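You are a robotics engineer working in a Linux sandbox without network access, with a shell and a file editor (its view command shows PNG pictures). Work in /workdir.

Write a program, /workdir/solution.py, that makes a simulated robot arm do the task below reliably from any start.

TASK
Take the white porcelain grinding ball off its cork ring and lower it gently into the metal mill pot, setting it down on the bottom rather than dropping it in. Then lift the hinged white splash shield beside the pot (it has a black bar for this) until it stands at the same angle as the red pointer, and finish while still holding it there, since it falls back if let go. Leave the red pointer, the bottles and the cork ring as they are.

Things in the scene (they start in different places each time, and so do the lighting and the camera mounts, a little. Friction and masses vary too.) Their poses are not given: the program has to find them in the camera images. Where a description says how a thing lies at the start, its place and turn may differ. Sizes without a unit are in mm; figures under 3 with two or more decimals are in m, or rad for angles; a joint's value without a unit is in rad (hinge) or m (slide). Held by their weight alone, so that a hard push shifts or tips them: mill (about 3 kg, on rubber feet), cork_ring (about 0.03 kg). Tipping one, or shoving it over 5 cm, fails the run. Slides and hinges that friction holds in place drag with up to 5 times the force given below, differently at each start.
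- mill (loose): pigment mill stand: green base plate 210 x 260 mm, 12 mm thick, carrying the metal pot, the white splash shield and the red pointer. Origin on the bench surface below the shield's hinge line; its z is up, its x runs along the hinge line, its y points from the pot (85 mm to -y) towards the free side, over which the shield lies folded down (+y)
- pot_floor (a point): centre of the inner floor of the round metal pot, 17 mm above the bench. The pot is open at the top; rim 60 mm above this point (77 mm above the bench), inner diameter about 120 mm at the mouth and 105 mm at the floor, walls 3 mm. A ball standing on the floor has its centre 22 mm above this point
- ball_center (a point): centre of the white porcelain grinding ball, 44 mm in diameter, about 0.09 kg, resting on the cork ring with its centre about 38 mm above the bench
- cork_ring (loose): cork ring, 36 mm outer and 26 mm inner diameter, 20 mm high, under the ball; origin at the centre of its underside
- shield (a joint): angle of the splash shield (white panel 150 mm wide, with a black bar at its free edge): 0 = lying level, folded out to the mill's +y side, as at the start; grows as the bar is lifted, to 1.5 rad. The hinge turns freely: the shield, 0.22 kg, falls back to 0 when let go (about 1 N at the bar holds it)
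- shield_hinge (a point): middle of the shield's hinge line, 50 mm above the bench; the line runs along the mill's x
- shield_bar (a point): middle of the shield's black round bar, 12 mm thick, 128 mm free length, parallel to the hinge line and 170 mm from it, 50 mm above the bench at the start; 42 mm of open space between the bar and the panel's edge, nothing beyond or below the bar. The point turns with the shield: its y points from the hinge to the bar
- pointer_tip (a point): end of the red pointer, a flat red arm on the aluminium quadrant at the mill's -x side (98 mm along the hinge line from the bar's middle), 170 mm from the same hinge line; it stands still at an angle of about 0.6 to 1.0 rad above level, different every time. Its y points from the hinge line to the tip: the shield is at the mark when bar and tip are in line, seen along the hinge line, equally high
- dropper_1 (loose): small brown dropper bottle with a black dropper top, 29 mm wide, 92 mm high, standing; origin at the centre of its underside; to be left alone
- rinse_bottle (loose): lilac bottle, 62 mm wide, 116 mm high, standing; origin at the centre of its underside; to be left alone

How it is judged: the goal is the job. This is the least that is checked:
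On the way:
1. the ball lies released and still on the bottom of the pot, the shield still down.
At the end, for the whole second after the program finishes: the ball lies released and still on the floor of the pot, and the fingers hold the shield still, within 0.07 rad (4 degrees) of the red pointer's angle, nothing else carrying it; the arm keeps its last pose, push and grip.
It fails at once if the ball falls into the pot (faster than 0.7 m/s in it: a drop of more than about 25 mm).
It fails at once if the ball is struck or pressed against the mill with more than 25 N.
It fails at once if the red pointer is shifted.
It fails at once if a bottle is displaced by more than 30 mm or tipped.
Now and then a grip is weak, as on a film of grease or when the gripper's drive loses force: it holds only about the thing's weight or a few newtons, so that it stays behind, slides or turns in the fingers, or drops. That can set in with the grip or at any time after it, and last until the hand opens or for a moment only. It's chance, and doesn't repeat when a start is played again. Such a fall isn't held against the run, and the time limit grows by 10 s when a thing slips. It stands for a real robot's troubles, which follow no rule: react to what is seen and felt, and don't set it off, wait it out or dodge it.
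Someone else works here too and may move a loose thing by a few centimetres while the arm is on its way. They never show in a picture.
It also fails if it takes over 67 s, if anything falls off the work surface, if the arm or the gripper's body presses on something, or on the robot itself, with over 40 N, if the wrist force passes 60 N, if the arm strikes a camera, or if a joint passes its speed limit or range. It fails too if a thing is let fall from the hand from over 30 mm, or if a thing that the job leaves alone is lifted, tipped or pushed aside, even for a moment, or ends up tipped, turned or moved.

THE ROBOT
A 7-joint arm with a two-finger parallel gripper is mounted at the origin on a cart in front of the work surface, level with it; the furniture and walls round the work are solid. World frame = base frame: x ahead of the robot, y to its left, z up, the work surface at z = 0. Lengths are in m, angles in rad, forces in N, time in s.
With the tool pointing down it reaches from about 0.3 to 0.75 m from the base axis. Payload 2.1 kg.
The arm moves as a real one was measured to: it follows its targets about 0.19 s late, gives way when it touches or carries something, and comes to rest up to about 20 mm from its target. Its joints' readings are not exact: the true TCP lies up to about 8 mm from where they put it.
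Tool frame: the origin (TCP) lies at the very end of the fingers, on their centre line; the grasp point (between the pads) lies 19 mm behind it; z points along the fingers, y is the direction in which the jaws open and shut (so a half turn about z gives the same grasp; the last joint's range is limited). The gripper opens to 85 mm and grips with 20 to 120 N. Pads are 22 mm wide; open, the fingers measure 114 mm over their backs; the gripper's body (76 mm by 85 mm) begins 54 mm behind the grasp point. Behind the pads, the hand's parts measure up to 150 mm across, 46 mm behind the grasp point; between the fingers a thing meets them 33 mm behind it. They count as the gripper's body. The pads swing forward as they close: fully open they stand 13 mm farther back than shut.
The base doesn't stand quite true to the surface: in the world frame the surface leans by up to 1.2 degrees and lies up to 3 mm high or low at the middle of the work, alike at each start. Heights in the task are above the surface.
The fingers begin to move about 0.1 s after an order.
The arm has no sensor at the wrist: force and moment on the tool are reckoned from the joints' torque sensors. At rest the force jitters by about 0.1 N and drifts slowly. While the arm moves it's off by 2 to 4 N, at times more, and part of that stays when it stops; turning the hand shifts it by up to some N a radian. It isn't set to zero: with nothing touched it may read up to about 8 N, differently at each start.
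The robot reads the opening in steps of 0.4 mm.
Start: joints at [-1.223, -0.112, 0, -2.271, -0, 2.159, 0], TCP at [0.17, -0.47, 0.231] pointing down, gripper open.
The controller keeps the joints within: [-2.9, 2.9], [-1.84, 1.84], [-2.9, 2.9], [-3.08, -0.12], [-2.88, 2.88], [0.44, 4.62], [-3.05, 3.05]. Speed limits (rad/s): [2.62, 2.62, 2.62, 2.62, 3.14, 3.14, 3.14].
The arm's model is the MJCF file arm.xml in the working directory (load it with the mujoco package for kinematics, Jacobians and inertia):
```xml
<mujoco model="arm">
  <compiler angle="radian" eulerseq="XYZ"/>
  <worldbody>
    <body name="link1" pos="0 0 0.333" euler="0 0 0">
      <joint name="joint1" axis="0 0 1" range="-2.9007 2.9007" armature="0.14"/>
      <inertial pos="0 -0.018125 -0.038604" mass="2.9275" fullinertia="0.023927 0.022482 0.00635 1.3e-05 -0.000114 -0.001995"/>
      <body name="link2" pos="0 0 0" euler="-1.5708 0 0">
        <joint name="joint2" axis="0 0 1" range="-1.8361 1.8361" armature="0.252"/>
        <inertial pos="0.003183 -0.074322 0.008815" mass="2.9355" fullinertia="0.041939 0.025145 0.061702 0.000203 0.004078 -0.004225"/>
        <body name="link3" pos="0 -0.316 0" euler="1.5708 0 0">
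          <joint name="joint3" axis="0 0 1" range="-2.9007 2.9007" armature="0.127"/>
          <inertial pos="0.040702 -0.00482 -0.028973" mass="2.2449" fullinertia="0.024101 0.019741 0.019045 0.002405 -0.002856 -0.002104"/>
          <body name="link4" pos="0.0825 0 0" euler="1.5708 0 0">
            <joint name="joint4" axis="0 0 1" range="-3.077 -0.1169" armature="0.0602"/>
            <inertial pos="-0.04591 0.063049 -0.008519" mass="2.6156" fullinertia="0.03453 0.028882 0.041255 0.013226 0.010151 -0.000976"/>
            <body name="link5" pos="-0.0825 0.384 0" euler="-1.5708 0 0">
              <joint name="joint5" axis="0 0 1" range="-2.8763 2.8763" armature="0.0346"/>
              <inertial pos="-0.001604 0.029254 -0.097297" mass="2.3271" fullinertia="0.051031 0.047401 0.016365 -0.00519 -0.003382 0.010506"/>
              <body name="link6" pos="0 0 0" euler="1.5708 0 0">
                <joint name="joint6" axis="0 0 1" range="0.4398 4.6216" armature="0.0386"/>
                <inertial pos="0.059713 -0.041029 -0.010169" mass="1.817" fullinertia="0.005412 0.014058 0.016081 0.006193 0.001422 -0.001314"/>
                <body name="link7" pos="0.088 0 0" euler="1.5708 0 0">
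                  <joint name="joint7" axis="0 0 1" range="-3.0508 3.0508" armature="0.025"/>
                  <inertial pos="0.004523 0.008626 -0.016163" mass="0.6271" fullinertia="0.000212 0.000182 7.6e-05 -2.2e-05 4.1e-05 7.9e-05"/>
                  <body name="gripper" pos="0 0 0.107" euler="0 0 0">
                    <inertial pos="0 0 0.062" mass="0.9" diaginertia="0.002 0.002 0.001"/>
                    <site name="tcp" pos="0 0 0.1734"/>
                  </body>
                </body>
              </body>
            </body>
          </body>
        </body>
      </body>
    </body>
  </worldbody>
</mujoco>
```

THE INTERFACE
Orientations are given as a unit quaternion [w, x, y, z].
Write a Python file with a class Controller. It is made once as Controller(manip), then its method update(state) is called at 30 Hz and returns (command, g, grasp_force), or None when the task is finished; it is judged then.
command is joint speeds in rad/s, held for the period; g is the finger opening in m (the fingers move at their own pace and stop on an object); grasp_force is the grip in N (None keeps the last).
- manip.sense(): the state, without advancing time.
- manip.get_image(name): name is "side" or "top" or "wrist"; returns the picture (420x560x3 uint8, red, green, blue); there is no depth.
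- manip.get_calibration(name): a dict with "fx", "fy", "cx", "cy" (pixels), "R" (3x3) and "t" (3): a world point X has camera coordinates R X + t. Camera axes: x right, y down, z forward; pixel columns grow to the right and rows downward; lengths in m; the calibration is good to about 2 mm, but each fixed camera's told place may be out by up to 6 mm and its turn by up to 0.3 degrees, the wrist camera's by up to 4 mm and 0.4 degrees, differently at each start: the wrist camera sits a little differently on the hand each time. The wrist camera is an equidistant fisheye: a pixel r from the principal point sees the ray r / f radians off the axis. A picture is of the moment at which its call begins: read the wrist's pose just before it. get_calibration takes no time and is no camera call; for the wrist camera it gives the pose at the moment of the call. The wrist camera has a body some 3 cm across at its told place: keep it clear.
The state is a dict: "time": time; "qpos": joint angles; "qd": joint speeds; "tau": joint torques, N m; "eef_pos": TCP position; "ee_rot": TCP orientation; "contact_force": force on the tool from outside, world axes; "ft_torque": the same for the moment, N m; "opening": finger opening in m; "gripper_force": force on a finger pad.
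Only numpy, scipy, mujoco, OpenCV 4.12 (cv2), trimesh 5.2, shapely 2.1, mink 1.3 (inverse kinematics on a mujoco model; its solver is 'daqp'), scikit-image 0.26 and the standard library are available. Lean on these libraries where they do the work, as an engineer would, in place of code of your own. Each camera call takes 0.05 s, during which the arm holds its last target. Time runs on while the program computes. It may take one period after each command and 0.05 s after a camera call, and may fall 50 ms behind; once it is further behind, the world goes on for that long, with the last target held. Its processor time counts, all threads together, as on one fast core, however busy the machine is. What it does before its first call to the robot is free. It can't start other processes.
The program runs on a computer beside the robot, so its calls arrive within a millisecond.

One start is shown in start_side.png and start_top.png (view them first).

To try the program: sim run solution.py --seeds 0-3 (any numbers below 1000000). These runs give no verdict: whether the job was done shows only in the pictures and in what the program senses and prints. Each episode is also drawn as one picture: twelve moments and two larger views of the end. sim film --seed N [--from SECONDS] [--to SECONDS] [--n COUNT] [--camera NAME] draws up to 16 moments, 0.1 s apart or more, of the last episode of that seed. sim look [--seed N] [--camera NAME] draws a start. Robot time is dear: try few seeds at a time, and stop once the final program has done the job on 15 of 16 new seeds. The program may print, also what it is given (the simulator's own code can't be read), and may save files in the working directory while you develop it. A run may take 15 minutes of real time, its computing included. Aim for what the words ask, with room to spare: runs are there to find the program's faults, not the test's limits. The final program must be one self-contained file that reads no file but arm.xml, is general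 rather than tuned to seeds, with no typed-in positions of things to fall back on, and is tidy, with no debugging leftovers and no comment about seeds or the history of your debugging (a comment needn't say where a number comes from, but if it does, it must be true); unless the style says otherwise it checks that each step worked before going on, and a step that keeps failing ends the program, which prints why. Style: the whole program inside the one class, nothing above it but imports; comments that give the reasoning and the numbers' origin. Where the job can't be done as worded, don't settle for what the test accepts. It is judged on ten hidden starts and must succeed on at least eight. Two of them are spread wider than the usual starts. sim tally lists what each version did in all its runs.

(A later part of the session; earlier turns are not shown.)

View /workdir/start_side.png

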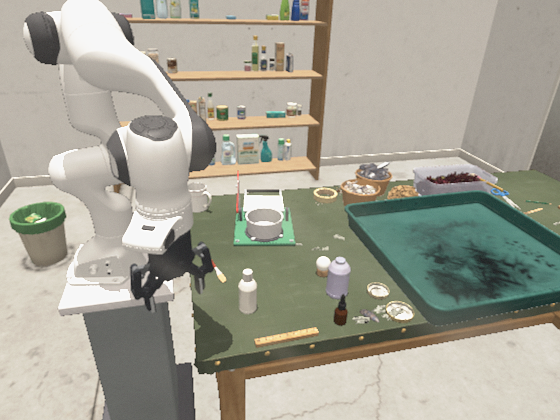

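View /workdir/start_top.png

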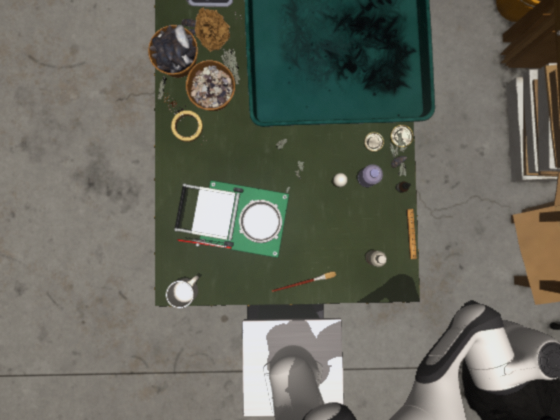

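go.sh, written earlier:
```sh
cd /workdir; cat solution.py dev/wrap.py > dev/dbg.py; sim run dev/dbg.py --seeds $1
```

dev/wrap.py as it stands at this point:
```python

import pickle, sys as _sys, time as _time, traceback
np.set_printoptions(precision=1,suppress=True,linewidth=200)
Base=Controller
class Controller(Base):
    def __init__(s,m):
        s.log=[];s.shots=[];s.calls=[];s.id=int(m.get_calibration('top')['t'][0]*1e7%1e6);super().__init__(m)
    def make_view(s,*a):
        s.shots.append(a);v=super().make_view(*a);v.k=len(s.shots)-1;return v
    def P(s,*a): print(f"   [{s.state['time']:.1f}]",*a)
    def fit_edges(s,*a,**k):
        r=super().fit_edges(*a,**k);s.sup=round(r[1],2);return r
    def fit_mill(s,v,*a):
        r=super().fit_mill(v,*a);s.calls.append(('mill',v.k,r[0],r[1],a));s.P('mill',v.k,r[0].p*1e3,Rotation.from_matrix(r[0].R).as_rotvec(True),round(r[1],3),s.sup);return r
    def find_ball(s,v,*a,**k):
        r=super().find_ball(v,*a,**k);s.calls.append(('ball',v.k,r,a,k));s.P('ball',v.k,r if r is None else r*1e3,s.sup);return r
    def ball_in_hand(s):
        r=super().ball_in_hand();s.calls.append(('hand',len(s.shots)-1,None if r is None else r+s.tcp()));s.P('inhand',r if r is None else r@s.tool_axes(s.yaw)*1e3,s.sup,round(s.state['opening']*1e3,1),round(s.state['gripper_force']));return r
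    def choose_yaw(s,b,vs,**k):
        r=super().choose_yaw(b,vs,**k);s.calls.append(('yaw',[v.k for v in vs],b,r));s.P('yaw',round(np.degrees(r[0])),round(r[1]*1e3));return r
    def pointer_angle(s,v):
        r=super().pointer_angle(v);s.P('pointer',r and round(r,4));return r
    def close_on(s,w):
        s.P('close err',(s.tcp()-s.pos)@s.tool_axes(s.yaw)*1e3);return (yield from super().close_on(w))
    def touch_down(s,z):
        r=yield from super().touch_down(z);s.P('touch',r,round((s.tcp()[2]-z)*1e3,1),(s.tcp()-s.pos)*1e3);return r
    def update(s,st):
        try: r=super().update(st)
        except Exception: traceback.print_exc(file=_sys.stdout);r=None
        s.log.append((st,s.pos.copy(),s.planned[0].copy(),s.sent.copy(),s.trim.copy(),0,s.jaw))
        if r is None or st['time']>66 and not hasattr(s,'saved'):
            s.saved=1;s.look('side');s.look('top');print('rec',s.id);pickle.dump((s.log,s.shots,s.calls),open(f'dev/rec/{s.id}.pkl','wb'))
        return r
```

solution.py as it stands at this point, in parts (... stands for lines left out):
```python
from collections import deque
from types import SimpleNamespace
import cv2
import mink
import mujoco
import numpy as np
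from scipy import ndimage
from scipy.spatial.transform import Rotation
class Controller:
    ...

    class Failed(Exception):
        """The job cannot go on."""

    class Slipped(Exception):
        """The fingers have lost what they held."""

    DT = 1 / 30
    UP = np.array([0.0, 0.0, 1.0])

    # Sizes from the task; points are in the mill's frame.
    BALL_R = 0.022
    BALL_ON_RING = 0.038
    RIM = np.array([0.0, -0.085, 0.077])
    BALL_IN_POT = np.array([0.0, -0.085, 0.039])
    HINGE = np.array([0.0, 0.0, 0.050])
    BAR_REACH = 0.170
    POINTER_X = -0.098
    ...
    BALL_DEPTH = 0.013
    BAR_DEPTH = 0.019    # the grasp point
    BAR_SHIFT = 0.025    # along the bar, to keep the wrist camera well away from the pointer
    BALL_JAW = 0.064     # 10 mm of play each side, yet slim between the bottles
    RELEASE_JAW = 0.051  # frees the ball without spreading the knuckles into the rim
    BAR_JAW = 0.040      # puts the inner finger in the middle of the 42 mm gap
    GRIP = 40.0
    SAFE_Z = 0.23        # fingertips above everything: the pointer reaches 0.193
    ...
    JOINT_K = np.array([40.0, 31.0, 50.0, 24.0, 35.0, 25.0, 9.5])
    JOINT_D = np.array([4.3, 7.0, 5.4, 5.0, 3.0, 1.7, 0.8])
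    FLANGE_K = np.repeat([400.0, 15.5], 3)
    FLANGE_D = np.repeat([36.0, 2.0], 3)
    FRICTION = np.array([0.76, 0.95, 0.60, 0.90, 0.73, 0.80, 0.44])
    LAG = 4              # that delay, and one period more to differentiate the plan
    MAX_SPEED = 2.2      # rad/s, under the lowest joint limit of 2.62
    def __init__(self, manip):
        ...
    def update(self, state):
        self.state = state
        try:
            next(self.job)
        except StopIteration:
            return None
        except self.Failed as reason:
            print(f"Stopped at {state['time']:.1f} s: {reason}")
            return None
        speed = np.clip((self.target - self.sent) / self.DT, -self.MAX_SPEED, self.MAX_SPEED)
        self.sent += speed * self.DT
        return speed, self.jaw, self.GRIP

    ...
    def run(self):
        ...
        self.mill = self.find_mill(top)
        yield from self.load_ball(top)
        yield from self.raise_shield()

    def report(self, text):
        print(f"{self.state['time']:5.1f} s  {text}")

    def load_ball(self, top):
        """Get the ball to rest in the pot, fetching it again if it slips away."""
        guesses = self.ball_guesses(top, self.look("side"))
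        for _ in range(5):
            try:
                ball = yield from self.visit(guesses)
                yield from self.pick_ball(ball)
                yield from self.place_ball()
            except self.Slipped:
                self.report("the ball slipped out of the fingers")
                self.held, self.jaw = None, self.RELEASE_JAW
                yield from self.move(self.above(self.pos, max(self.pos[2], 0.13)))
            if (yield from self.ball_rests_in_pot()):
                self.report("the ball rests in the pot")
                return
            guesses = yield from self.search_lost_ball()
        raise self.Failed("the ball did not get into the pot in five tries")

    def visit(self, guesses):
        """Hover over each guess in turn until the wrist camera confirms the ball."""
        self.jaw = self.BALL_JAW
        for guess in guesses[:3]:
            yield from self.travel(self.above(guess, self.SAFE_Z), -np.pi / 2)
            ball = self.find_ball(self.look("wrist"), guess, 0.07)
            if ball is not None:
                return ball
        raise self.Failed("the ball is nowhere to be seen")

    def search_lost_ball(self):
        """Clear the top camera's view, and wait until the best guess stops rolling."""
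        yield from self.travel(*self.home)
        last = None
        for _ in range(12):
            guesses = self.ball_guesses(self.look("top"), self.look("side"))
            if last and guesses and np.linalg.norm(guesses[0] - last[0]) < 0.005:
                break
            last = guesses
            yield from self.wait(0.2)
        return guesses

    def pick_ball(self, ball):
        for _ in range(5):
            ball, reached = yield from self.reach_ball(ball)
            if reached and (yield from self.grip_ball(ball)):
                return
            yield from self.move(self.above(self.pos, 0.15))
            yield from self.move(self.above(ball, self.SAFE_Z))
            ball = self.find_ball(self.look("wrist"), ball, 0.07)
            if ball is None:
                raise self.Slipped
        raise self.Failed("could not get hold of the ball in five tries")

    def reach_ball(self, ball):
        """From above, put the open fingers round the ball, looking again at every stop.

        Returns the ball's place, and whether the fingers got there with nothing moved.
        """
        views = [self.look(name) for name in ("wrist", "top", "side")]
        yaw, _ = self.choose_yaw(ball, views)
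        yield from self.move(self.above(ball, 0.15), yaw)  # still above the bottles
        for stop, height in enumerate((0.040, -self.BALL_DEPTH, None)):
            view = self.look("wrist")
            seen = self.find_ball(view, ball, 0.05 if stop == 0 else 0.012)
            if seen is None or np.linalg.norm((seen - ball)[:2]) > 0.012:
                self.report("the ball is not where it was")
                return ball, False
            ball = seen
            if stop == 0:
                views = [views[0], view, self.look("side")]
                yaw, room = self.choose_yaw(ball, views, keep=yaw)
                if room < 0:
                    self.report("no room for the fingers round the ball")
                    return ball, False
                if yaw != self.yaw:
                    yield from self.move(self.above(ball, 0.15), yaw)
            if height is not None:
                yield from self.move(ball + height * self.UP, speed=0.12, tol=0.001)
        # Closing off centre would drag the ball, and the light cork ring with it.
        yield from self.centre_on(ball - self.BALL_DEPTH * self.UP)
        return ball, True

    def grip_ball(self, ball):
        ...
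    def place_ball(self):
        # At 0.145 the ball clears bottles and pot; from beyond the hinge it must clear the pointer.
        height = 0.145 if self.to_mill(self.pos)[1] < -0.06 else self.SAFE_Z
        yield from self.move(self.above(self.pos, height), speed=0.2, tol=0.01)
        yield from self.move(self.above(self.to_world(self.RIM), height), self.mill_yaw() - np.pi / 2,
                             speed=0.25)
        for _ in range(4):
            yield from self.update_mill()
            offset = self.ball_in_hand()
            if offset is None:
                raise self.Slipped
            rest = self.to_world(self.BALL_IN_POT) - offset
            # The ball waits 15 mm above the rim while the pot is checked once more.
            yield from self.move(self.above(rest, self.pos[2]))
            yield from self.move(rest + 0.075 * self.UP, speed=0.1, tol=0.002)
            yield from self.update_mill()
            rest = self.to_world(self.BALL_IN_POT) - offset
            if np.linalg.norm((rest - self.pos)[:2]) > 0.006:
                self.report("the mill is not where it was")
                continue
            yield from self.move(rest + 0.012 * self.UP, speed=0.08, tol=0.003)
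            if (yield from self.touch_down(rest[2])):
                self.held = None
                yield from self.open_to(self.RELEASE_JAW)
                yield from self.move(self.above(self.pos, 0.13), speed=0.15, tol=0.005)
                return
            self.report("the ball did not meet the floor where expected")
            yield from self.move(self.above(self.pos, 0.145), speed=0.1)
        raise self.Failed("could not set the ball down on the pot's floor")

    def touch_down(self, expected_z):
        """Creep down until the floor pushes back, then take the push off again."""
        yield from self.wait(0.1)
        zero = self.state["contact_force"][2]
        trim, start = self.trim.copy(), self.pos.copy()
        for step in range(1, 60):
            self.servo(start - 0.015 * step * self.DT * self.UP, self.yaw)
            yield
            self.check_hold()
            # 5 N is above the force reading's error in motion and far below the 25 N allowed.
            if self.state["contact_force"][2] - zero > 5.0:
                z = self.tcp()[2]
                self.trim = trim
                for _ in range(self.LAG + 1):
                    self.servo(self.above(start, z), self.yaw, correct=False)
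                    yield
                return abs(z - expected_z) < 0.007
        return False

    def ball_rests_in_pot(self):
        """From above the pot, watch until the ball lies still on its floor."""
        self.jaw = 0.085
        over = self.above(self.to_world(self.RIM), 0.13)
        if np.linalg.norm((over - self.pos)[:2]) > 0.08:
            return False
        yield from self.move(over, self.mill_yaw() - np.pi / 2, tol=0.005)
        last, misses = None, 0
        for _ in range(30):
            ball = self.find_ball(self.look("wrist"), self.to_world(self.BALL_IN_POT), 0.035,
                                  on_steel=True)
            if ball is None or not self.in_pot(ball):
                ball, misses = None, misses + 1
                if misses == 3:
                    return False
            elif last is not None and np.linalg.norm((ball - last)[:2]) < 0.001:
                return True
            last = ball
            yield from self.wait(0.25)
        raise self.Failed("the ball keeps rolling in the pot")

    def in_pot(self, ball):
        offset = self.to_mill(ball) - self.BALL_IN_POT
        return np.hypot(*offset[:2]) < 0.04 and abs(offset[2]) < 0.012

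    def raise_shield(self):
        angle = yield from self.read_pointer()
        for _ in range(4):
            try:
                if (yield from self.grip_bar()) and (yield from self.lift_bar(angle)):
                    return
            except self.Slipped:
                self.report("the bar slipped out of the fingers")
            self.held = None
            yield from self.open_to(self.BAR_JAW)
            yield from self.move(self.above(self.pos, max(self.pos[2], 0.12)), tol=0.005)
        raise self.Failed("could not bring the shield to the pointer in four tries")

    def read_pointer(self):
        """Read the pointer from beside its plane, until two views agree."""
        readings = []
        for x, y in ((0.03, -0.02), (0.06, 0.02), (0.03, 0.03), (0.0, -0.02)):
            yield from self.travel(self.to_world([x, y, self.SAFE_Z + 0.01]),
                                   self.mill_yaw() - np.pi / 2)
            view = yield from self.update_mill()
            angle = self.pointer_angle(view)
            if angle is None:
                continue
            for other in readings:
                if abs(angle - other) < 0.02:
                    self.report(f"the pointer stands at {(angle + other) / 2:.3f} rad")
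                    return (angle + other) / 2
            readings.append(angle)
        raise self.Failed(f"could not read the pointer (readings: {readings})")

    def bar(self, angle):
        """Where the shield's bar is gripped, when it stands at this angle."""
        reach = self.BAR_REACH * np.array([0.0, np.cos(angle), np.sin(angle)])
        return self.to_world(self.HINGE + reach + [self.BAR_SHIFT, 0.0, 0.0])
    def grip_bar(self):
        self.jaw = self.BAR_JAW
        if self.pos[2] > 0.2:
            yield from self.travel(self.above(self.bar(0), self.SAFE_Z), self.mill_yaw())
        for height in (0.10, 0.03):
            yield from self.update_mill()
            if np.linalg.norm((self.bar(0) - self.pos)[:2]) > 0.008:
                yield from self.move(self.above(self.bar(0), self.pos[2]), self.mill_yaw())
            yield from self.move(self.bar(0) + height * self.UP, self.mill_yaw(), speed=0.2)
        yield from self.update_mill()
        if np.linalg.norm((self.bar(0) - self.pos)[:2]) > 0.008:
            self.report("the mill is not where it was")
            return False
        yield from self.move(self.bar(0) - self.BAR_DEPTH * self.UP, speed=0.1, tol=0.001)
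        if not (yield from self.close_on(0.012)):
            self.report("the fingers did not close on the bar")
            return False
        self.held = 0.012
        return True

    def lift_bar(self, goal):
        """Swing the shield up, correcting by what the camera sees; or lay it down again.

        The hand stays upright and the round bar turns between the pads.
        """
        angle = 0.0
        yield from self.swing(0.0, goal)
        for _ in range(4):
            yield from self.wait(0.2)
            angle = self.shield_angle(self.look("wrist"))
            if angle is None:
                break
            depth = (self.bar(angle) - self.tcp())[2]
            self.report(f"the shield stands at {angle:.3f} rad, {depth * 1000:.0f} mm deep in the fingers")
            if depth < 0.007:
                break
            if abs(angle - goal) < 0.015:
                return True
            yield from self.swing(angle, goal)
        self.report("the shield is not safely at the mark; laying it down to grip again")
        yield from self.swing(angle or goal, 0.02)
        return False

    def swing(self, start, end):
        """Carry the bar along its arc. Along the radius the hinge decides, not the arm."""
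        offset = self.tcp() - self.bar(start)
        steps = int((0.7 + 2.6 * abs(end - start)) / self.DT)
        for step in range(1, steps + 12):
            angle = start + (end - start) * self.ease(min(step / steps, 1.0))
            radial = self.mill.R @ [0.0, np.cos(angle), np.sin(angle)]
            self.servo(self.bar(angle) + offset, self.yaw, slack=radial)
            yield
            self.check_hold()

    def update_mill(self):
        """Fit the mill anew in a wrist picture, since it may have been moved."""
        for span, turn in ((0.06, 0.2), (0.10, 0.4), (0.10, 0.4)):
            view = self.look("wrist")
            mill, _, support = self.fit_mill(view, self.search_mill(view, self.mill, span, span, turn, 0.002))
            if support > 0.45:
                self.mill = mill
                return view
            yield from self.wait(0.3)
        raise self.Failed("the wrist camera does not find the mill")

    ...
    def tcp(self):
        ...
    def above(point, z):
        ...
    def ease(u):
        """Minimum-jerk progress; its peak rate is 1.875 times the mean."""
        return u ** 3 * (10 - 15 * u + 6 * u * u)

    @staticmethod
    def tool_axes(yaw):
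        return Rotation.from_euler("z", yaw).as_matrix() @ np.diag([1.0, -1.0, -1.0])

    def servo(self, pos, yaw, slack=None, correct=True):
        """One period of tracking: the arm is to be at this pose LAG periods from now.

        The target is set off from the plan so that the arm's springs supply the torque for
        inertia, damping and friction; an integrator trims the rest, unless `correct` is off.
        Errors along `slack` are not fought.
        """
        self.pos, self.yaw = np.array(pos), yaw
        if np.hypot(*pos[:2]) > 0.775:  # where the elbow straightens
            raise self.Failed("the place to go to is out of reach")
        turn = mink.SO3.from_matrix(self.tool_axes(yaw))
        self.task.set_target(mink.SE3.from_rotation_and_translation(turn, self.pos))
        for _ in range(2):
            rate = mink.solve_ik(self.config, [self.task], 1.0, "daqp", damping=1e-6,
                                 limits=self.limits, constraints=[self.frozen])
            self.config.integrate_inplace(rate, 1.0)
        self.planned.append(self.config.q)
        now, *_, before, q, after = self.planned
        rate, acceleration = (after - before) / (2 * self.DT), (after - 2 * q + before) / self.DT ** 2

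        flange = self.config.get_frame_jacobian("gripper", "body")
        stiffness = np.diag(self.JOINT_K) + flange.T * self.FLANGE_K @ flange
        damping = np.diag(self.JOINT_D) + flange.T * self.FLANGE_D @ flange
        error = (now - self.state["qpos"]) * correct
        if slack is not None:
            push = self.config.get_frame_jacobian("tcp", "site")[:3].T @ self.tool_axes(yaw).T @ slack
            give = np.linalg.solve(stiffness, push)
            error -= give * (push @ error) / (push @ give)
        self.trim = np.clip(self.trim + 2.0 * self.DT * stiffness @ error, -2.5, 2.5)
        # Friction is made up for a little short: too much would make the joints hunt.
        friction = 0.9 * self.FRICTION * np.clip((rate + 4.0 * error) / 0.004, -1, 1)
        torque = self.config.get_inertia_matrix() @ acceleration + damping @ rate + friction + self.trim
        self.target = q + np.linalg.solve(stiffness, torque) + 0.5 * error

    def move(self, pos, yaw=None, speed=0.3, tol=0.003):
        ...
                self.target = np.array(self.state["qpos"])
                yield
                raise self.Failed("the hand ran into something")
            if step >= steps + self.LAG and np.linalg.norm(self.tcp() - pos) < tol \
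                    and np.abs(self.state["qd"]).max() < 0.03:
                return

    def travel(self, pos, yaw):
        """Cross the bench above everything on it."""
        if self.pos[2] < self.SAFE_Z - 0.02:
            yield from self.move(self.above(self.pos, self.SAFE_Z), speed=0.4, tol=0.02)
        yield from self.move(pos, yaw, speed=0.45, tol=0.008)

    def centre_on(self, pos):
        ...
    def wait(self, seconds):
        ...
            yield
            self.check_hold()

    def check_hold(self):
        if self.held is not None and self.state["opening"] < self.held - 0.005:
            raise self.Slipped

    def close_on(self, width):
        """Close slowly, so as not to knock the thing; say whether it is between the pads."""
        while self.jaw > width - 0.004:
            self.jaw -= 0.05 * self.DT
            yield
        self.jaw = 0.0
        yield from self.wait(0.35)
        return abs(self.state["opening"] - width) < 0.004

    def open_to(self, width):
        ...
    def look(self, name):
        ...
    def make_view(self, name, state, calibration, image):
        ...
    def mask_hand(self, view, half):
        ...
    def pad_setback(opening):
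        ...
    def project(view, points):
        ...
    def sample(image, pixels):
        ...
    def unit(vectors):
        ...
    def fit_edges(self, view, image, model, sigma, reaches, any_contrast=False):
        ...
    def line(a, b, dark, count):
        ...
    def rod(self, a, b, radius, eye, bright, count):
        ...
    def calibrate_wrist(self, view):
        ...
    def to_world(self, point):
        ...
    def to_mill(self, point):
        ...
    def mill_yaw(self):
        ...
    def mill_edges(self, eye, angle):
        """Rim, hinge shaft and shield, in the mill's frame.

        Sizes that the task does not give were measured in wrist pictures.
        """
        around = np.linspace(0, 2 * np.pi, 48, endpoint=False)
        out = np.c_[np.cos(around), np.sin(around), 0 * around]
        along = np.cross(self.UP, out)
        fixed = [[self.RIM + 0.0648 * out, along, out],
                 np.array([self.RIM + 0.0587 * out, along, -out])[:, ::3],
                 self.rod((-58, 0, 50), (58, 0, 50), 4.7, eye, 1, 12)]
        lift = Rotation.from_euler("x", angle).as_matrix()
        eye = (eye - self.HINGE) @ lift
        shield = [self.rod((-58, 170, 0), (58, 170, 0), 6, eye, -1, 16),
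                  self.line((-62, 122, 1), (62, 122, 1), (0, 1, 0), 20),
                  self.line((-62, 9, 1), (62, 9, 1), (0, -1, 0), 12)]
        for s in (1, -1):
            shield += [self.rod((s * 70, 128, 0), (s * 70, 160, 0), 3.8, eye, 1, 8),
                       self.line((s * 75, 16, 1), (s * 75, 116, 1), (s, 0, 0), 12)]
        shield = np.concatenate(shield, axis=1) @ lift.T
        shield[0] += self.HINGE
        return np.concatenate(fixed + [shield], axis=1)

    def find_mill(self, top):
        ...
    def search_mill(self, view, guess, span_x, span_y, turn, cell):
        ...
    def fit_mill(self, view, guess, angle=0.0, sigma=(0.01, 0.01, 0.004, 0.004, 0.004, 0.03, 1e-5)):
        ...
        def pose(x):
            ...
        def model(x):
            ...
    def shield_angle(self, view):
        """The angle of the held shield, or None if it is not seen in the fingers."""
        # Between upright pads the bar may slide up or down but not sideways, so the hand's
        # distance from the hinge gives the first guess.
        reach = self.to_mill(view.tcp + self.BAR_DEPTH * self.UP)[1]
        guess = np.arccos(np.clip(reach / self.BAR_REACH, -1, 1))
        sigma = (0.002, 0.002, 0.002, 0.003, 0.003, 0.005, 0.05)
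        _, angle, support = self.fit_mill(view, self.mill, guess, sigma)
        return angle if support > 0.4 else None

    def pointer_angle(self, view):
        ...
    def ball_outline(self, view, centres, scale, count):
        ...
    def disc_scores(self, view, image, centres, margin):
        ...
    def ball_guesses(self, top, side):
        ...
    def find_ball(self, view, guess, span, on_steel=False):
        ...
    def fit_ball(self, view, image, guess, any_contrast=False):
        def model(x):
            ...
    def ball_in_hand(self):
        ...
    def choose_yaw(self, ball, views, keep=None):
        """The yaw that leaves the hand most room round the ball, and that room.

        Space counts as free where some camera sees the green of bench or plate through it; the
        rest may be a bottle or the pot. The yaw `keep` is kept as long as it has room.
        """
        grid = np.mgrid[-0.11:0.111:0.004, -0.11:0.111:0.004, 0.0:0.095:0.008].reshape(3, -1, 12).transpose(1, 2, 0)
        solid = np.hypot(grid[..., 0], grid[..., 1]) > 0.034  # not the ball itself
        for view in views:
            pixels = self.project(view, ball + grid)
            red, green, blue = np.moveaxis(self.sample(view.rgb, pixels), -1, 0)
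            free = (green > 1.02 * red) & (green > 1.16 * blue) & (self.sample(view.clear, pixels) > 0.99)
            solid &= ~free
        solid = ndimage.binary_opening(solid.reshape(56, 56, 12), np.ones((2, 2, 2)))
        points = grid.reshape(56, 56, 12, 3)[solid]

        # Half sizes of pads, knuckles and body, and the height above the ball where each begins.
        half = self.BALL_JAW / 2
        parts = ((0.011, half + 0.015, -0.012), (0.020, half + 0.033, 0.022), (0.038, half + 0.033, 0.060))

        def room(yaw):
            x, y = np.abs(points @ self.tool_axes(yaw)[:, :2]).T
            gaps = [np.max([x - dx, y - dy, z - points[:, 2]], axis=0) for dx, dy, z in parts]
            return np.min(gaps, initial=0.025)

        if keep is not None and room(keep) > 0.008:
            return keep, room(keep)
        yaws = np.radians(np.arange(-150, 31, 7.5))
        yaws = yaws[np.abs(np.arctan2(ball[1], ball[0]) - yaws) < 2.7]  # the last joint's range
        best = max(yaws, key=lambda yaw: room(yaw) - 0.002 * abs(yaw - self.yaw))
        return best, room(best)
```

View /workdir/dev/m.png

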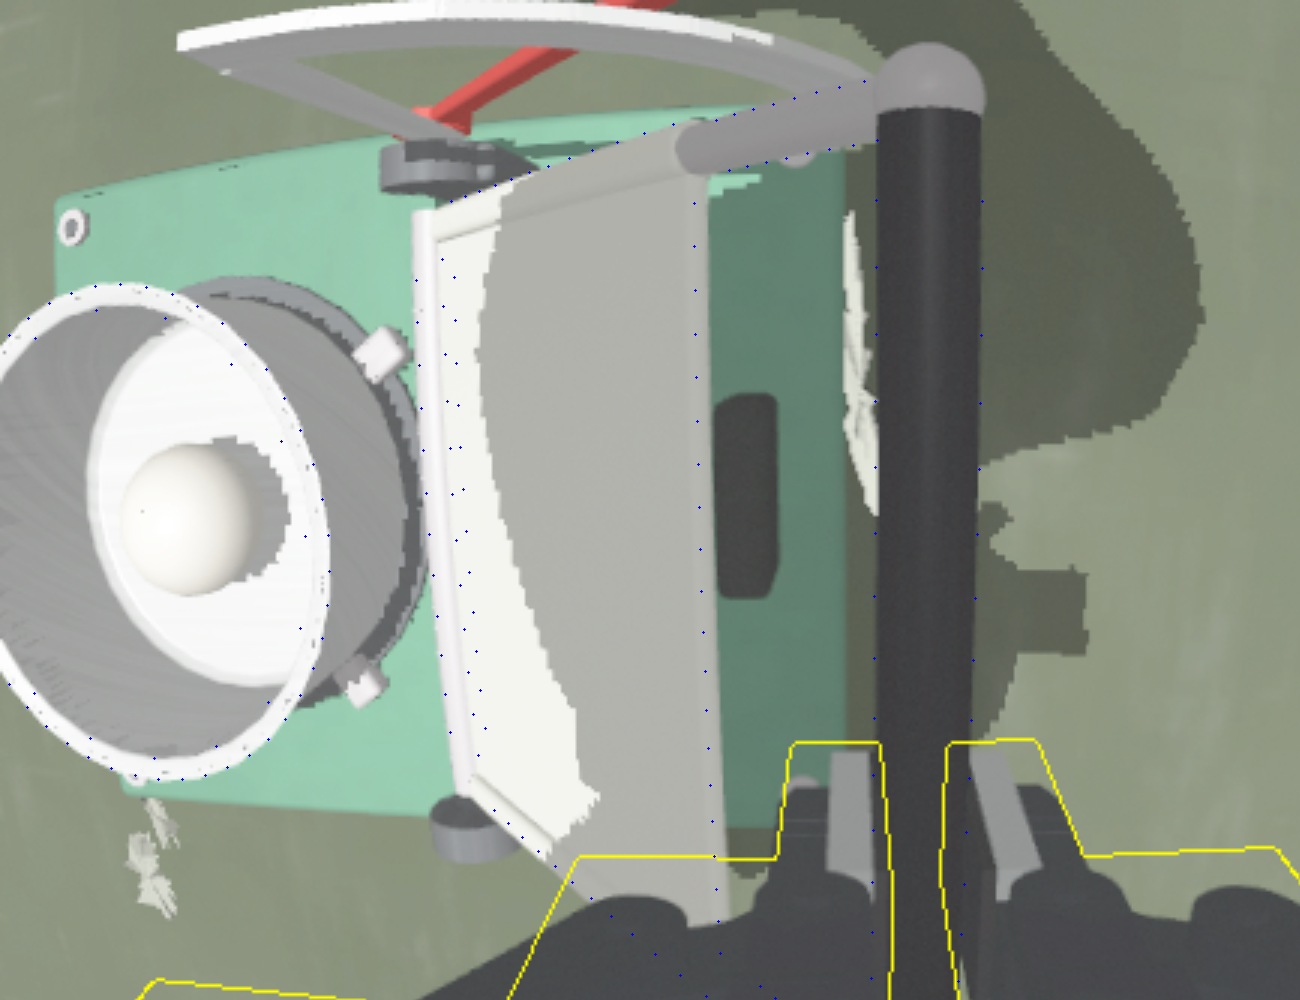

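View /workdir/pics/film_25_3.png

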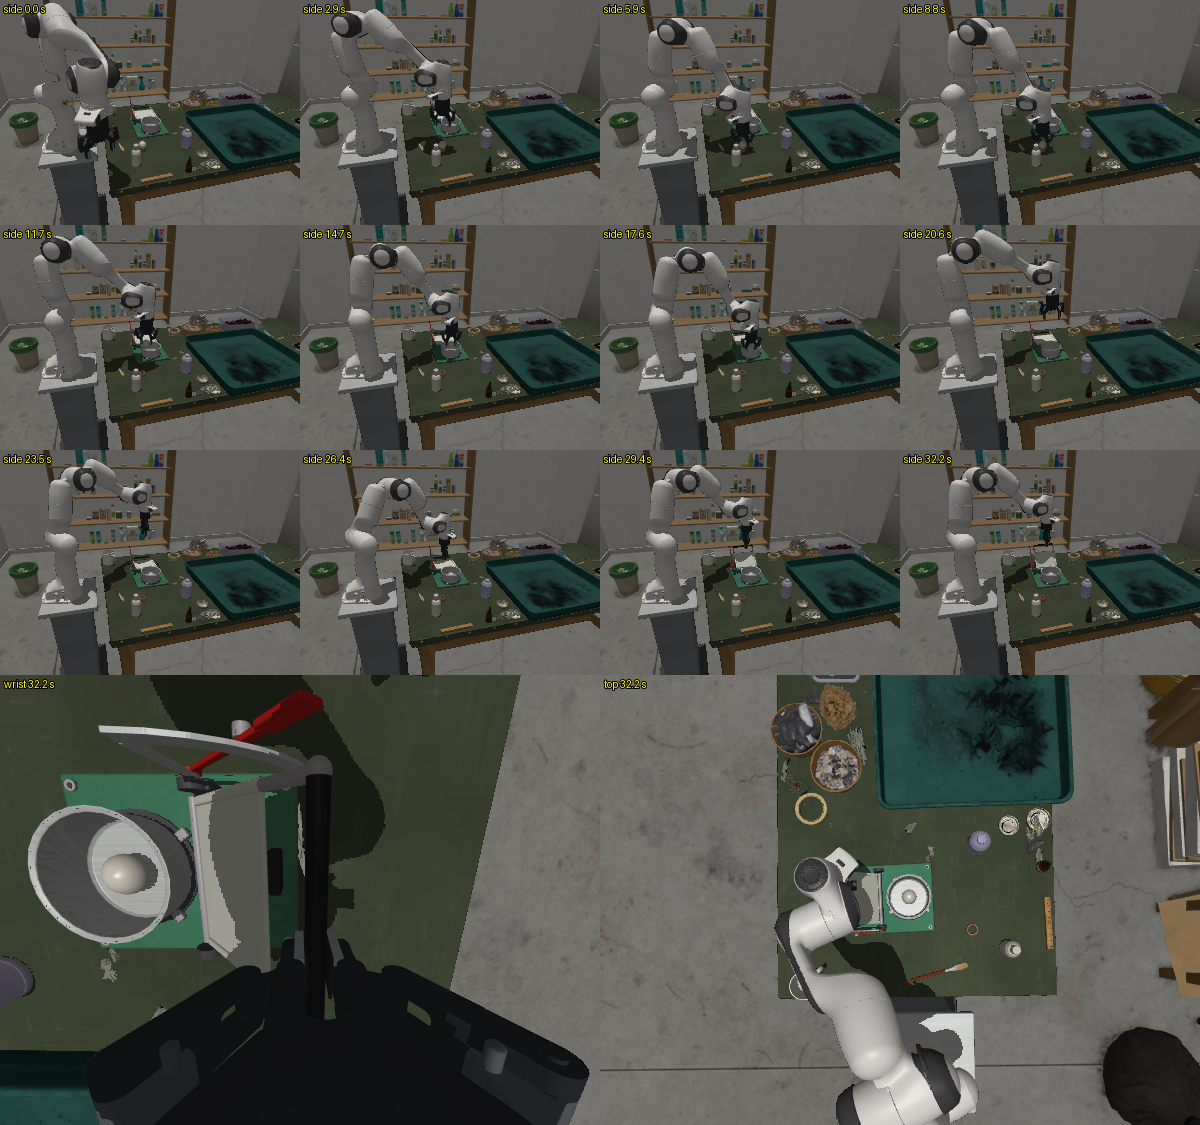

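```bash
cd /workdir; python - <<'E'
s=open('solution.py').read()
def R(a,b):
    global s
    assert s.count(a)==1,(s.count(a),a)
    s=s.replace(a,b)
def B(a,b,new):
    global s
    i=s.index(a);j=s.index(b,i);s=s[:i]+new+s[j:]
B("    def load_ball","    def pick_ball",'''    def load_ball(self, top):
        """Get the ball to rest in the pot, fetching it again if it slips away."""
        guesses = self.ball_guesses(top, self.look("side"))
        lookalikes = []
        for _ in range(5):
            ball = yield from self.visit(guesses)
            if ball is not None:
                lookalikes += [place for place in guesses if np.linalg.norm(place - ball) > 0.08]
                try:
                    yield from self.pick_ball(ball)
                    yield from self.place_ball()
                except self.Slipped:
                    self.report("the ball got away")
                    self.held, self.jaw = None, max(self.jaw, self.RELEASE_JAW)
                    yield from self.move(self.above(self.pos, max(self.pos[2], 0.14)))
            near_pot = np.linalg.norm((self.pos - self.to_world(self.RIM))[:2]) < 0.08
            if (near_pot or ball is None) and (yield from self.ball_rests_in_pot()):
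                self.report("the ball rests in the pot")
                return
            guesses = yield from self.search_lost_ball(lookalikes)
        raise self.Failed("the ball was not found or did not get into the pot in five tries")

    def visit(self, guesses):
        """Hover over the best guesses in turn; return the ball once the wrist camera confirms it."""
        self.jaw = self.BALL_JAW
        for guess in guesses[:2]:
            yield from self.travel(self.above(guess, self.SAFE_Z), -np.pi / 2)
            ball = yield from self.ball_at_rest(guess, 0.08)
            if ball is not None:
                return ball
        return None

    def ball_at_rest(self, guess, span, on_steel=False):
        """Watch the ball until it lies still; None if it is not near the guess."""
        last, misses = None, 0
        while misses < 2:
            ball = self.find_ball(self.look("wrist"), guess, span, on_steel)
            if ball is None:
                misses += 1
            elif last is not None and np.linalg.norm((ball - last)[:2]) < 0.001:
                return ball
            elif not on_steel:
                guess = ball
            last = ball
            yield from self.wait(0.25)
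        return None

    def search_lost_ball(self, lookalikes):
        """Clear the top camera's view, and wait until the best guess stops rolling."""
        yield from self.travel(*self.home)
        last = None
        for _ in range(12):
            guesses = [place for place in self.ball_guesses(self.look("top"), self.look("side"))
                       if all(np.linalg.norm(place - other) > 0.015 for other in lookalikes)]
            if not guesses or (last and np.linalg.norm(guesses[0] - last[0]) < 0.005):
                break
            last = guesses
            yield from self.wait(0.2)
        return guesses

''')
R('''            ball = self.find_ball(self.look("wrist"), ball, 0.07)
''','''            ball = yield from self.ball_at_rest(ball, 0.08)
''')
R('''            if height is not None:
                yield from self.move(ball + height * self.UP, speed=0.12, tol=0.001)
''','''            if height is not None and not (yield from self.descend(ball + height * self.UP, 0.12)):
                return ball, False
''')
R('''                if before is not None and after is not None \\
                        and np.linalg.norm(after - before) < 0.003:''','''                if before is not None and after is not None and self.grip_is_firm() \\
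                        and np.linalg.norm(after - before) < 0.002:''')
B("        for _ in range(4):\n            yield from self.update_mill()\n            offset","    def touch_down",'''        for _ in range(4):
            yield from self.update_mill()
            offset = self.ball_in_hand()
            if offset is None:
                self.check_hold()
                offset = self.BALL_DEPTH * self.UP
            rest = self.to_world(self.BALL_IN_POT) - offset
            if np.linalg.norm((rest - self.pos)[:2]) > 0.008:
                yield from self.move(self.above(rest, self.pos[2]), self.mill_yaw() - np.pi / 2)
            if (yield from self.lower_ball(offset)):
                self.held = None
                yield from self.open_to(self.RELEASE_JAW)
                yield from self.move(self.above(self.pos, 0.13), speed=0.15, tol=0.005)
                return
            self.report("the ball did not meet the pot's floor where expected")
            yield from self.move(self.above(self.pos, 0.145), speed=0.1)
        raise self.Failed("could not set the ball down on the pot's floor in four tries")

    def lower_ball(self, offset):
        """Lower the ball, held at `offset` from the TCP; say whether it stands on the floor."""
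        # It waits 15 mm above the rim while the pot's place is checked once more.
        if not (yield from self.descend(self.to_world(self.BALL_IN_POT) - offset + 0.075 * self.UP, 0.1)):
            return False
        yield from self.update_mill()
        rest = self.to_world(self.BALL_IN_POT) - offset
        if np.linalg.norm((rest - self.pos)[:2]) > 0.006:
            return False
        # It creeps the last 14 mm: the ball cannot have slid further than that in the fingers.
        if not (yield from self.descend(rest + 0.014 * self.UP, 0.08)):
            return False
        return (yield from self.touch_down(rest[2]))

''')
B("    def touch_down","    def in_pot",'''    def touch_down(self, expected_z):
        """Creep down at 15 mm/s until the floor stops the ball, then take the push off again."""
        zero = self.state["contact_force"][2]
        trim, start = self.trim.copy(), self.pos.copy()
        for step in range(1, 66):
            self.servo(start - 0.015 * step * self.DT * self.UP, self.yaw)
            yield
            self.check_hold()
            # 5 N is above the force reading's error in motion and far below the 25 N allowed.
            # In free motion the arm is 2 mm behind its plan; 3 mm show that it has stopped.
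            if self.state["contact_force"][2] - zero > 5.0 and self.tcp()[2] - self.pos[2] > 0.003:
                self.trim = trim
                yield from self.relax()
                return -0.008 < self.pos[2] - expected_z < 0.012
        return False

    def ball_rests_in_pot(self):
        """From above the pot, watch until the ball lies still on its floor."""
        self.jaw = 0.085
        for height in (0.13, self.SAFE_Z):  # the second view is in case the light is awkward
            over = self.above(self.to_world(self.RIM), height)
            if np.linalg.norm((over - self.pos)[:2]) > 0.08:
                yield from self.travel(self.above(over, self.SAFE_Z), self.mill_yaw() - np.pi / 2)
            yield from self.move(over, self.mill_yaw() - np.pi / 2, tol=0.005)
            yield from self.update_mill()
            ball = yield from self.ball_at_rest(self.to_world(self.BALL_IN_POT), 0.035, on_steel=True)
            if ball is not None and self.in_pot(ball):
                return True
        return False

''')
R('''            yield from self.move(self.bar(0) + height * self.UP, self.mill_yaw(), speed=0.2)
''','''            if not (yield from self.descend(self.bar(0) + height * self.UP, 0.2)):
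                return False
''')
R('''        yield from self.move(self.bar(0) - self.BAR_DEPTH * self.UP, speed=0.1, tol=0.001)
''','''        if not (yield from self.descend(self.bar(0) - self.BAR_DEPTH * self.UP, 0.1)):
            return False
''')
B("        angle = 0.0\n        yield from self.swing(0.0","    def update_mill",'''        yield from self.swing(0.0, goal)
        last = np.inf
        for _ in range(8):
            yield from self.wait(0.3)
            angle = self.shield_angle(self.look("wrist"))
            depth = (self.bar(angle) - self.tcp())[2]
            # A new grip takes some 15 s; with less time left, a shield that stays put will do.
            if not (depth > 0.008 and self.grip_is_firm()) and self.state["time"] < self.TIME_LIMIT - 17:
                break
            if abs(angle - goal) > 0.012:
                yield from self.swing(angle, goal)
            elif abs(angle - last) < 0.004:
                self.report(f"the shield is held at {angle:.3f} rad")
                return True
            last = angle
        self.report("the shield is not held safely at the mark; laying it down to grip again")
        yield from self.swing(angle, 0.0)
        return False

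    def swing(self, start, end):
        """Carry the bar along its arc, leaving every other direction to the hinge."""
        offset = self.pos - self.bar(start)
        steps = int((0.6 + 2.6 * abs(end - start)) / self.DT)
        for step in range(1, steps + 12):
            angle = start + (end - start) * self.ease(min(step / steps, 1.0))
            tangent = self.mill.R @ [0.0, -np.sin(angle), np.cos(angle)]
            self.servo(self.bar(angle) + offset, self.yaw, only_along=tangent)
            yield
            self.check_hold()

''')
R("def servo(self, pos, yaw, slack=None, correct=True)","def servo(self, pos, yaw, only_along=None)")
R('''an integrator trims the rest, unless `correct` is off.
        Errors along `slack` are not fought.''','''an integrator trims the rest. If `only_along` is
        given, errors are corrected by a push in that direction alone.''')
B('        error = (now - self.state["qpos"]) * correct',"        self.trim = np.clip",'''        error = now - self.state["qpos"]
        if only_along is not None:
            push = self.config.get_frame_jacobian("tcp", "site")[:3].T @ self.tool_axes(yaw).T @ only_along
            give = np.linalg.solve(stiffness, push)
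            error = give * (push @ error) / (push @ give)
''')
B("    def move(","    def travel",'''    def glide(self, pos, yaw, speed, tol, max_force):
        """Go in a straight line at this peak speed, and settle to within `tol` if possible.

        Stops short and returns False if the force on the hand changes by over `max_force`.
        """
        start, start_yaw = self.pos, self.yaw
        distance, turn = np.linalg.norm(pos - start), abs(yaw - start_yaw)
        # The root keeps the acceleration under 1.2 m/s^2; the hand turns at up to 1.7 rad/s.
        duration = max(1.875 * distance / speed, 2.2 * np.sqrt(distance), 1.1 * turn, 0.1)
        steps = int(duration / self.DT)
        zero, trim = np.array(self.state["contact_force"]), self.trim.copy()
        for step in range(1, steps + 30):
            u = self.ease(min(step / steps, 1.0))
            self.servo(start + u * (pos - start), start_yaw + u * (yaw - start_yaw))
            yield
            self.check_hold()
            if np.linalg.norm(self.state["contact_force"] - zero) > max_force:
                self.trim = trim
                yield from self.relax()
                return False
            if step >= steps + self.LAG and np.linalg.norm(self.tcp() - pos) < tol \\
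                    and np.abs(self.state["qd"]).max() < 0.03:
                break
        return True

    def relax(self):
        """Drop the plan and stay where the arm is, without pushing."""
        here = self.tcp()
        for _ in range(self.LAG + 1):  # fills the whole plan with this pose
            self.servo(here, self.yaw, only_along=self.UP, gain=0.0)
        for _ in range(self.LAG + 1):
            yield

    def move(self, pos, yaw=None, speed=0.3, tol=0.003):
        """A move through free space."""
        if not (yield from self.glide(pos, self.yaw if yaw is None else yaw, speed, tol, 22.0)):
            raise self.Failed("the hand ran into something")

    def descend(self, pos, speed):
        """A move in among things; says whether it got there without touching any."""
        clear = yield from self.glide(pos, self.yaw, speed, 0.0012, 11.0)
        if not clear:
            self.report("the hand touched something on its way down")
        return clear

''')
R("self.servo(here, self.yaw, only_along=self.UP, gain=0.0)","self.servo(here, self.yaw, correct=False)")
R("def servo(self, pos, yaw, only_along=None)","def servo(self, pos, yaw, only_along=None, correct=True)")
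R('error = now - self.state["qpos"]','error = (now - self.state["qpos"]) * correct')
R('''    def close_on(''','''    def grip_is_firm(self):
        return self.state["gripper_force"] > self.GRIP / 2

    def close_on(''')
R("    DT = 1 / 30\n","    DT = 1 / 30\n    TIME_LIMIT = 67.0\n")
R('''        self.state = state
        try:
''','''        self.state = state
        try:
            # Slips may earn a run more time, but not without end.
            if state["time"] > self.TIME_LIMIT + 20:
                raise self.Failed("out of time")
''')
R("self.line((-62, 122, 1), (62, 122, 1), (0, 1, 0), 20)","self.line((-62, 122, lip), (62, 122, lip), (0, 1, lip), 20)")
R("        shield = [self.rod(","        lip = 2 if eye[1] < 0.122 else -2  # which corner of the panel's free edge is its outline\n        shield = [self.rod(")
R("(0, 1, lip), 20)","(0, 1, lip / 2), 20)")
R('"""The angle of the held shield, or None if it is not seen in the fingers."""','"""The angle of the shield, while its bar is between the pads."""')
R("distance from the hinge gives the first guess.","distance from the hinge gives the angle to a millimetre or two; the picture refines it.")
R("return angle if support > 0.4 else None","return angle if support > 0.4 else guess")
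R("0.0:0.095:0.008","-0.008:0.087:0.008")
open('solution.py','w').write(s)
w=open('dev/wrap.py').read()
w=w.replace("s.P('mill',v.k,","a and len(a)>1 and s.P('kin angle',round(a[1],3),'depth',round((s.bar(r[1])-s.tcp())[2]*1e3,1),round(s.state['gripper_force']),s.state['contact_force']);s.P('mill',v.k,")
open('dev/wrap.py','w').write(w)
E
bash dev/go.sh 10; bash dev/go.sh 12;  bash dev/go.sh 20
```

```text
seed 10: ran (15.81 s, 0.24 s of it while the program computed)
  peaks (forces smoothed over 0.04 s; joint_speed as a share of its limit): {'wrist_N': 1.88, 'joint_speed': 0.37}
  printed:
       [2.5] ball 3 [ 593.1 -284.8   29.5] 1.0
       [2.8] ball 4 [ 593.1 -284.8   29.6] 1.0
       [2.9] yaw -90 -4
       [3.7] ball 8 [ 593.3 -282.8   29.8] 1.0
       [3.8] yaw -90 -4
      3.8 s  no room for the fingers round the ball
       [4.8] ball 10 [ 593.  -284.7   29.4] 1.0
       [5.1] ball 11 [ 593.  -284.7   29.8] 1.0
       [5.2] yaw -90 -4
       [6.0] ball 15 [ 593.3 -282.8   29.9] 1.0
       [6.1] yaw -90 -4
      6.1 s  no room for the fingers round the ball
       [7.1] ball 17 [ 593.  -284.7   29.4] 1.0
       [7.4] ball 18 [ 593.  -284.7   29.6] 1.0
       [7.6] yaw -90 -4
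       [8.3] ball 22 [ 593.3 -282.8   29.8] 1.0
       [8.4] yaw -90 -4
      8.4 s  no room for the fingers round the ball
       [9.4] ball 24 [ 593.  -284.7   29.4] 1.0
       [9.7] ball 25 [ 593.  -284.7   29.6] 1.0
       [9.9] yaw -90 -4
       [10.7] ball 29 [ 593.3 -282.8   29.8] 1.0
       [10.7] yaw -90 -4
     10.7 s  no room for the fingers round the ball
       [11.7] ball 31 [ 593.  -284.7   29.3] 1.0
       [12.0] ball 32 [ 593.  -284.7   29.5] 1.0
       [12.2] yaw -90 -4
       [13.0] ball 36 [ 593.3 -282.8   29.8] 1.0
       [13.0] yaw -90 -4
     13.0 s  no room for the fingers round the ball
       [14.0] ball 38 [ 593.  -284.7   29.3] 1.0
       [14.4] ball 39 [ 593.  -284.8   29.4] 1.0
    Stopped at 14.4 s: could not get hold of the ball in five tries
    rec 485983
seed 10 drawn, picture: /workdir/pics/film_26_10.png
1 run
seed 12: ran (15.52 s, 0.26 s of it while the program computed)
  peaks (forces smoothed over 0.04 s; joint_speed as a share of its limit): {'wrist_N': 1.88, 'joint_speed': 0.37}
  printed:
       [2.2] ball 3 [ 556.9 -385.9   27. ] 1.0
       [2.5] ball 4 [ 556.9 -385.9   26.7] 1.0
       [2.6] yaw -90 -11
       [3.4] ball 8 [ 557.3 -383.7   27.3] 1.0
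       [3.5] yaw -90 -11
      3.5 s  no room for the fingers round the ball
       [4.5] ball 10 [ 556.7 -385.7   26.6] 1.0
       [4.8] ball 11 [ 556.8 -385.7   26.7] 1.0
       [5.0] yaw -98 -6
       [5.7] ball 15 [ 557.3 -383.6   27.5] 1.0
       [5.8] yaw -98 -11
      5.8 s  no room for the fingers round the ball
       [6.8] ball 17 [ 556.7 -385.7   26.2] 1.0
       [7.1] ball 18 [ 556.7 -385.7   26.7] 1.0
       [7.3] yaw -98 -6
       [8.1] ball 22 [ 557.3 -383.6   27.5] 1.0
       [8.1] yaw -98 -11
      8.1 s  no room for the fingers round the ball
       [9.1] ball 24 [ 556.7 -385.7   26.2] 1.0
       [9.4] ball 25 [ 556.7 -385.7   26.5] 1.0
       [9.6] yaw -98 -6
       [10.4] ball 29 [ 557.3 -383.6   27.5] 1.0
       [10.4] yaw -98 -11
     10.4 s  no room for the fingers round the ball
       [11.4] ball 31 [ 556.7 -385.7   26.1] 1.0
       [11.8] ball 32 [ 556.7 -385.7   26.5] 1.0
       [11.9] yaw -98 -6
       [12.7] ball 36 [ 557.3 -383.7   27.4] 1.0
       [12.7] yaw -98 -11
     12.7 s  no room for the fingers round the ball
       [13.8] ball 38 [ 556.7 -385.7   26. ] 1.0
       [14.1] ball 39 [ 556.7 -385.7   26.6] 1.0
    Stopped at 14.1 s: could not get hold of the ball in five tries
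    rec 379195
seed 12 drawn, picture: /workdir/pics/film_27_12.png
1 run
seed 20: ran (32.1 s, 0.27 s of it while the program computed)
  peaks (forces smoothed over 0.04 s; joint_speed as a share of its limit): {'wrist_N': 3.85, 'joint_speed': 0.46}
  printed:
       [1.9] ball 3 [ 462.9 -342.9   30.4] 1.0
       [2.2] ball 4 [ 462.9 -343.    29.9] 1.0
       [2.4] yaw -90 4
       [3.1] ball 8 [ 463.4 -340.8   30.1] 1.0
       [3.2] yaw -98 7
       [5.0] ball 10 [ 463.9 -338.7   30.2] 1.0
       [6.0] ball 11 [ 464.1 -337.5   30.3] 1.0
       [6.0] close err [ 0.   0.3 -0.1]
       [6.9] inhand [ -1.5   0.1 -12.7] 1.0 41.9 40
       [7.6] inhand [ -1.5   0.1 -12.6] 1.0 41.9 41
       [11.6] mill 14 [468.5  98.1   1.5] [-0.2 -0.   0.2] -0.0 0.83
       [11.7] inhand [ -1.3   0.1 -12.2] 0.88 41.9 41
       [12.6] mill 16 [468.2  99.1   0.8] [-0.4 -0.1  0.2] -0.0 0.93
       [15.7] touch True -2.0 [0.3 0.  0. ]
       [17.6] mill 17 [468.5  98.3   0.7] [-0.5 -0.1  0.2] 0.0 0.94
       [17.6] ball 18 [470.1  12.2  39.4] 0.75
       [17.9] ball 19 [470.1  12.2  39.3] 0.79
     17.9 s  the ball rests in the pot
       [19.5] mill 20 [470.1  95.9   1.6] [-0.5 -0.1  0.1] 0.0 0.96
       [19.5] pointer 0.741
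       [20.1] mill 21 [470.3  96.5   2.1] [-0.3 -0.1  0.1] 0.0 0.94
       [20.1] pointer 0.737
     20.1 s  the pointer stands at 0.739 rad
       [22.0] mill 22 [470.7  97.7   3.5] [-0.1 -0.2 -0.2] 0.0 0.85
       [22.9] mill 23 [469.7  99.    3.2] [ 0.1 -0.3  0.1] 0.0 0.78
       [23.7] mill 24 [468.7 100.    3.2] [ 0.4 -0.4  0.3] 0.0 0.83
       [24.8] close err [ 0.2 -0.1 -0. ]
       [28.9] kin angle 0.723 depth 16.9 39 [ 1.1 -1.7 -1.7]
       [28.9] mill 25 [469.7  99.8   4.6] [ 0.5 -0.5  0.1] 0.726 0.71
       [30.3] kin angle 0.736 depth 16.9 39 [-0.8 -1.9 -1.7]
       [30.3] mill 26 [469.7  99.8   4.7] [ 0.5 -0.5  0.1] 0.738 0.7
       [30.6] kin angle 0.736 depth 16.9 39 [-0.8 -1.9 -2. ]
       [30.6] mill 27 [469.7  99.8   4.7] [ 0.5 -0.5  0.1] 0.739 0.7
     30.6 s  the shield is held at 0.739 rad
    rec 410308
seed 20 drawn, picture: /workdir/pics/film_28_20.png
1 run
```

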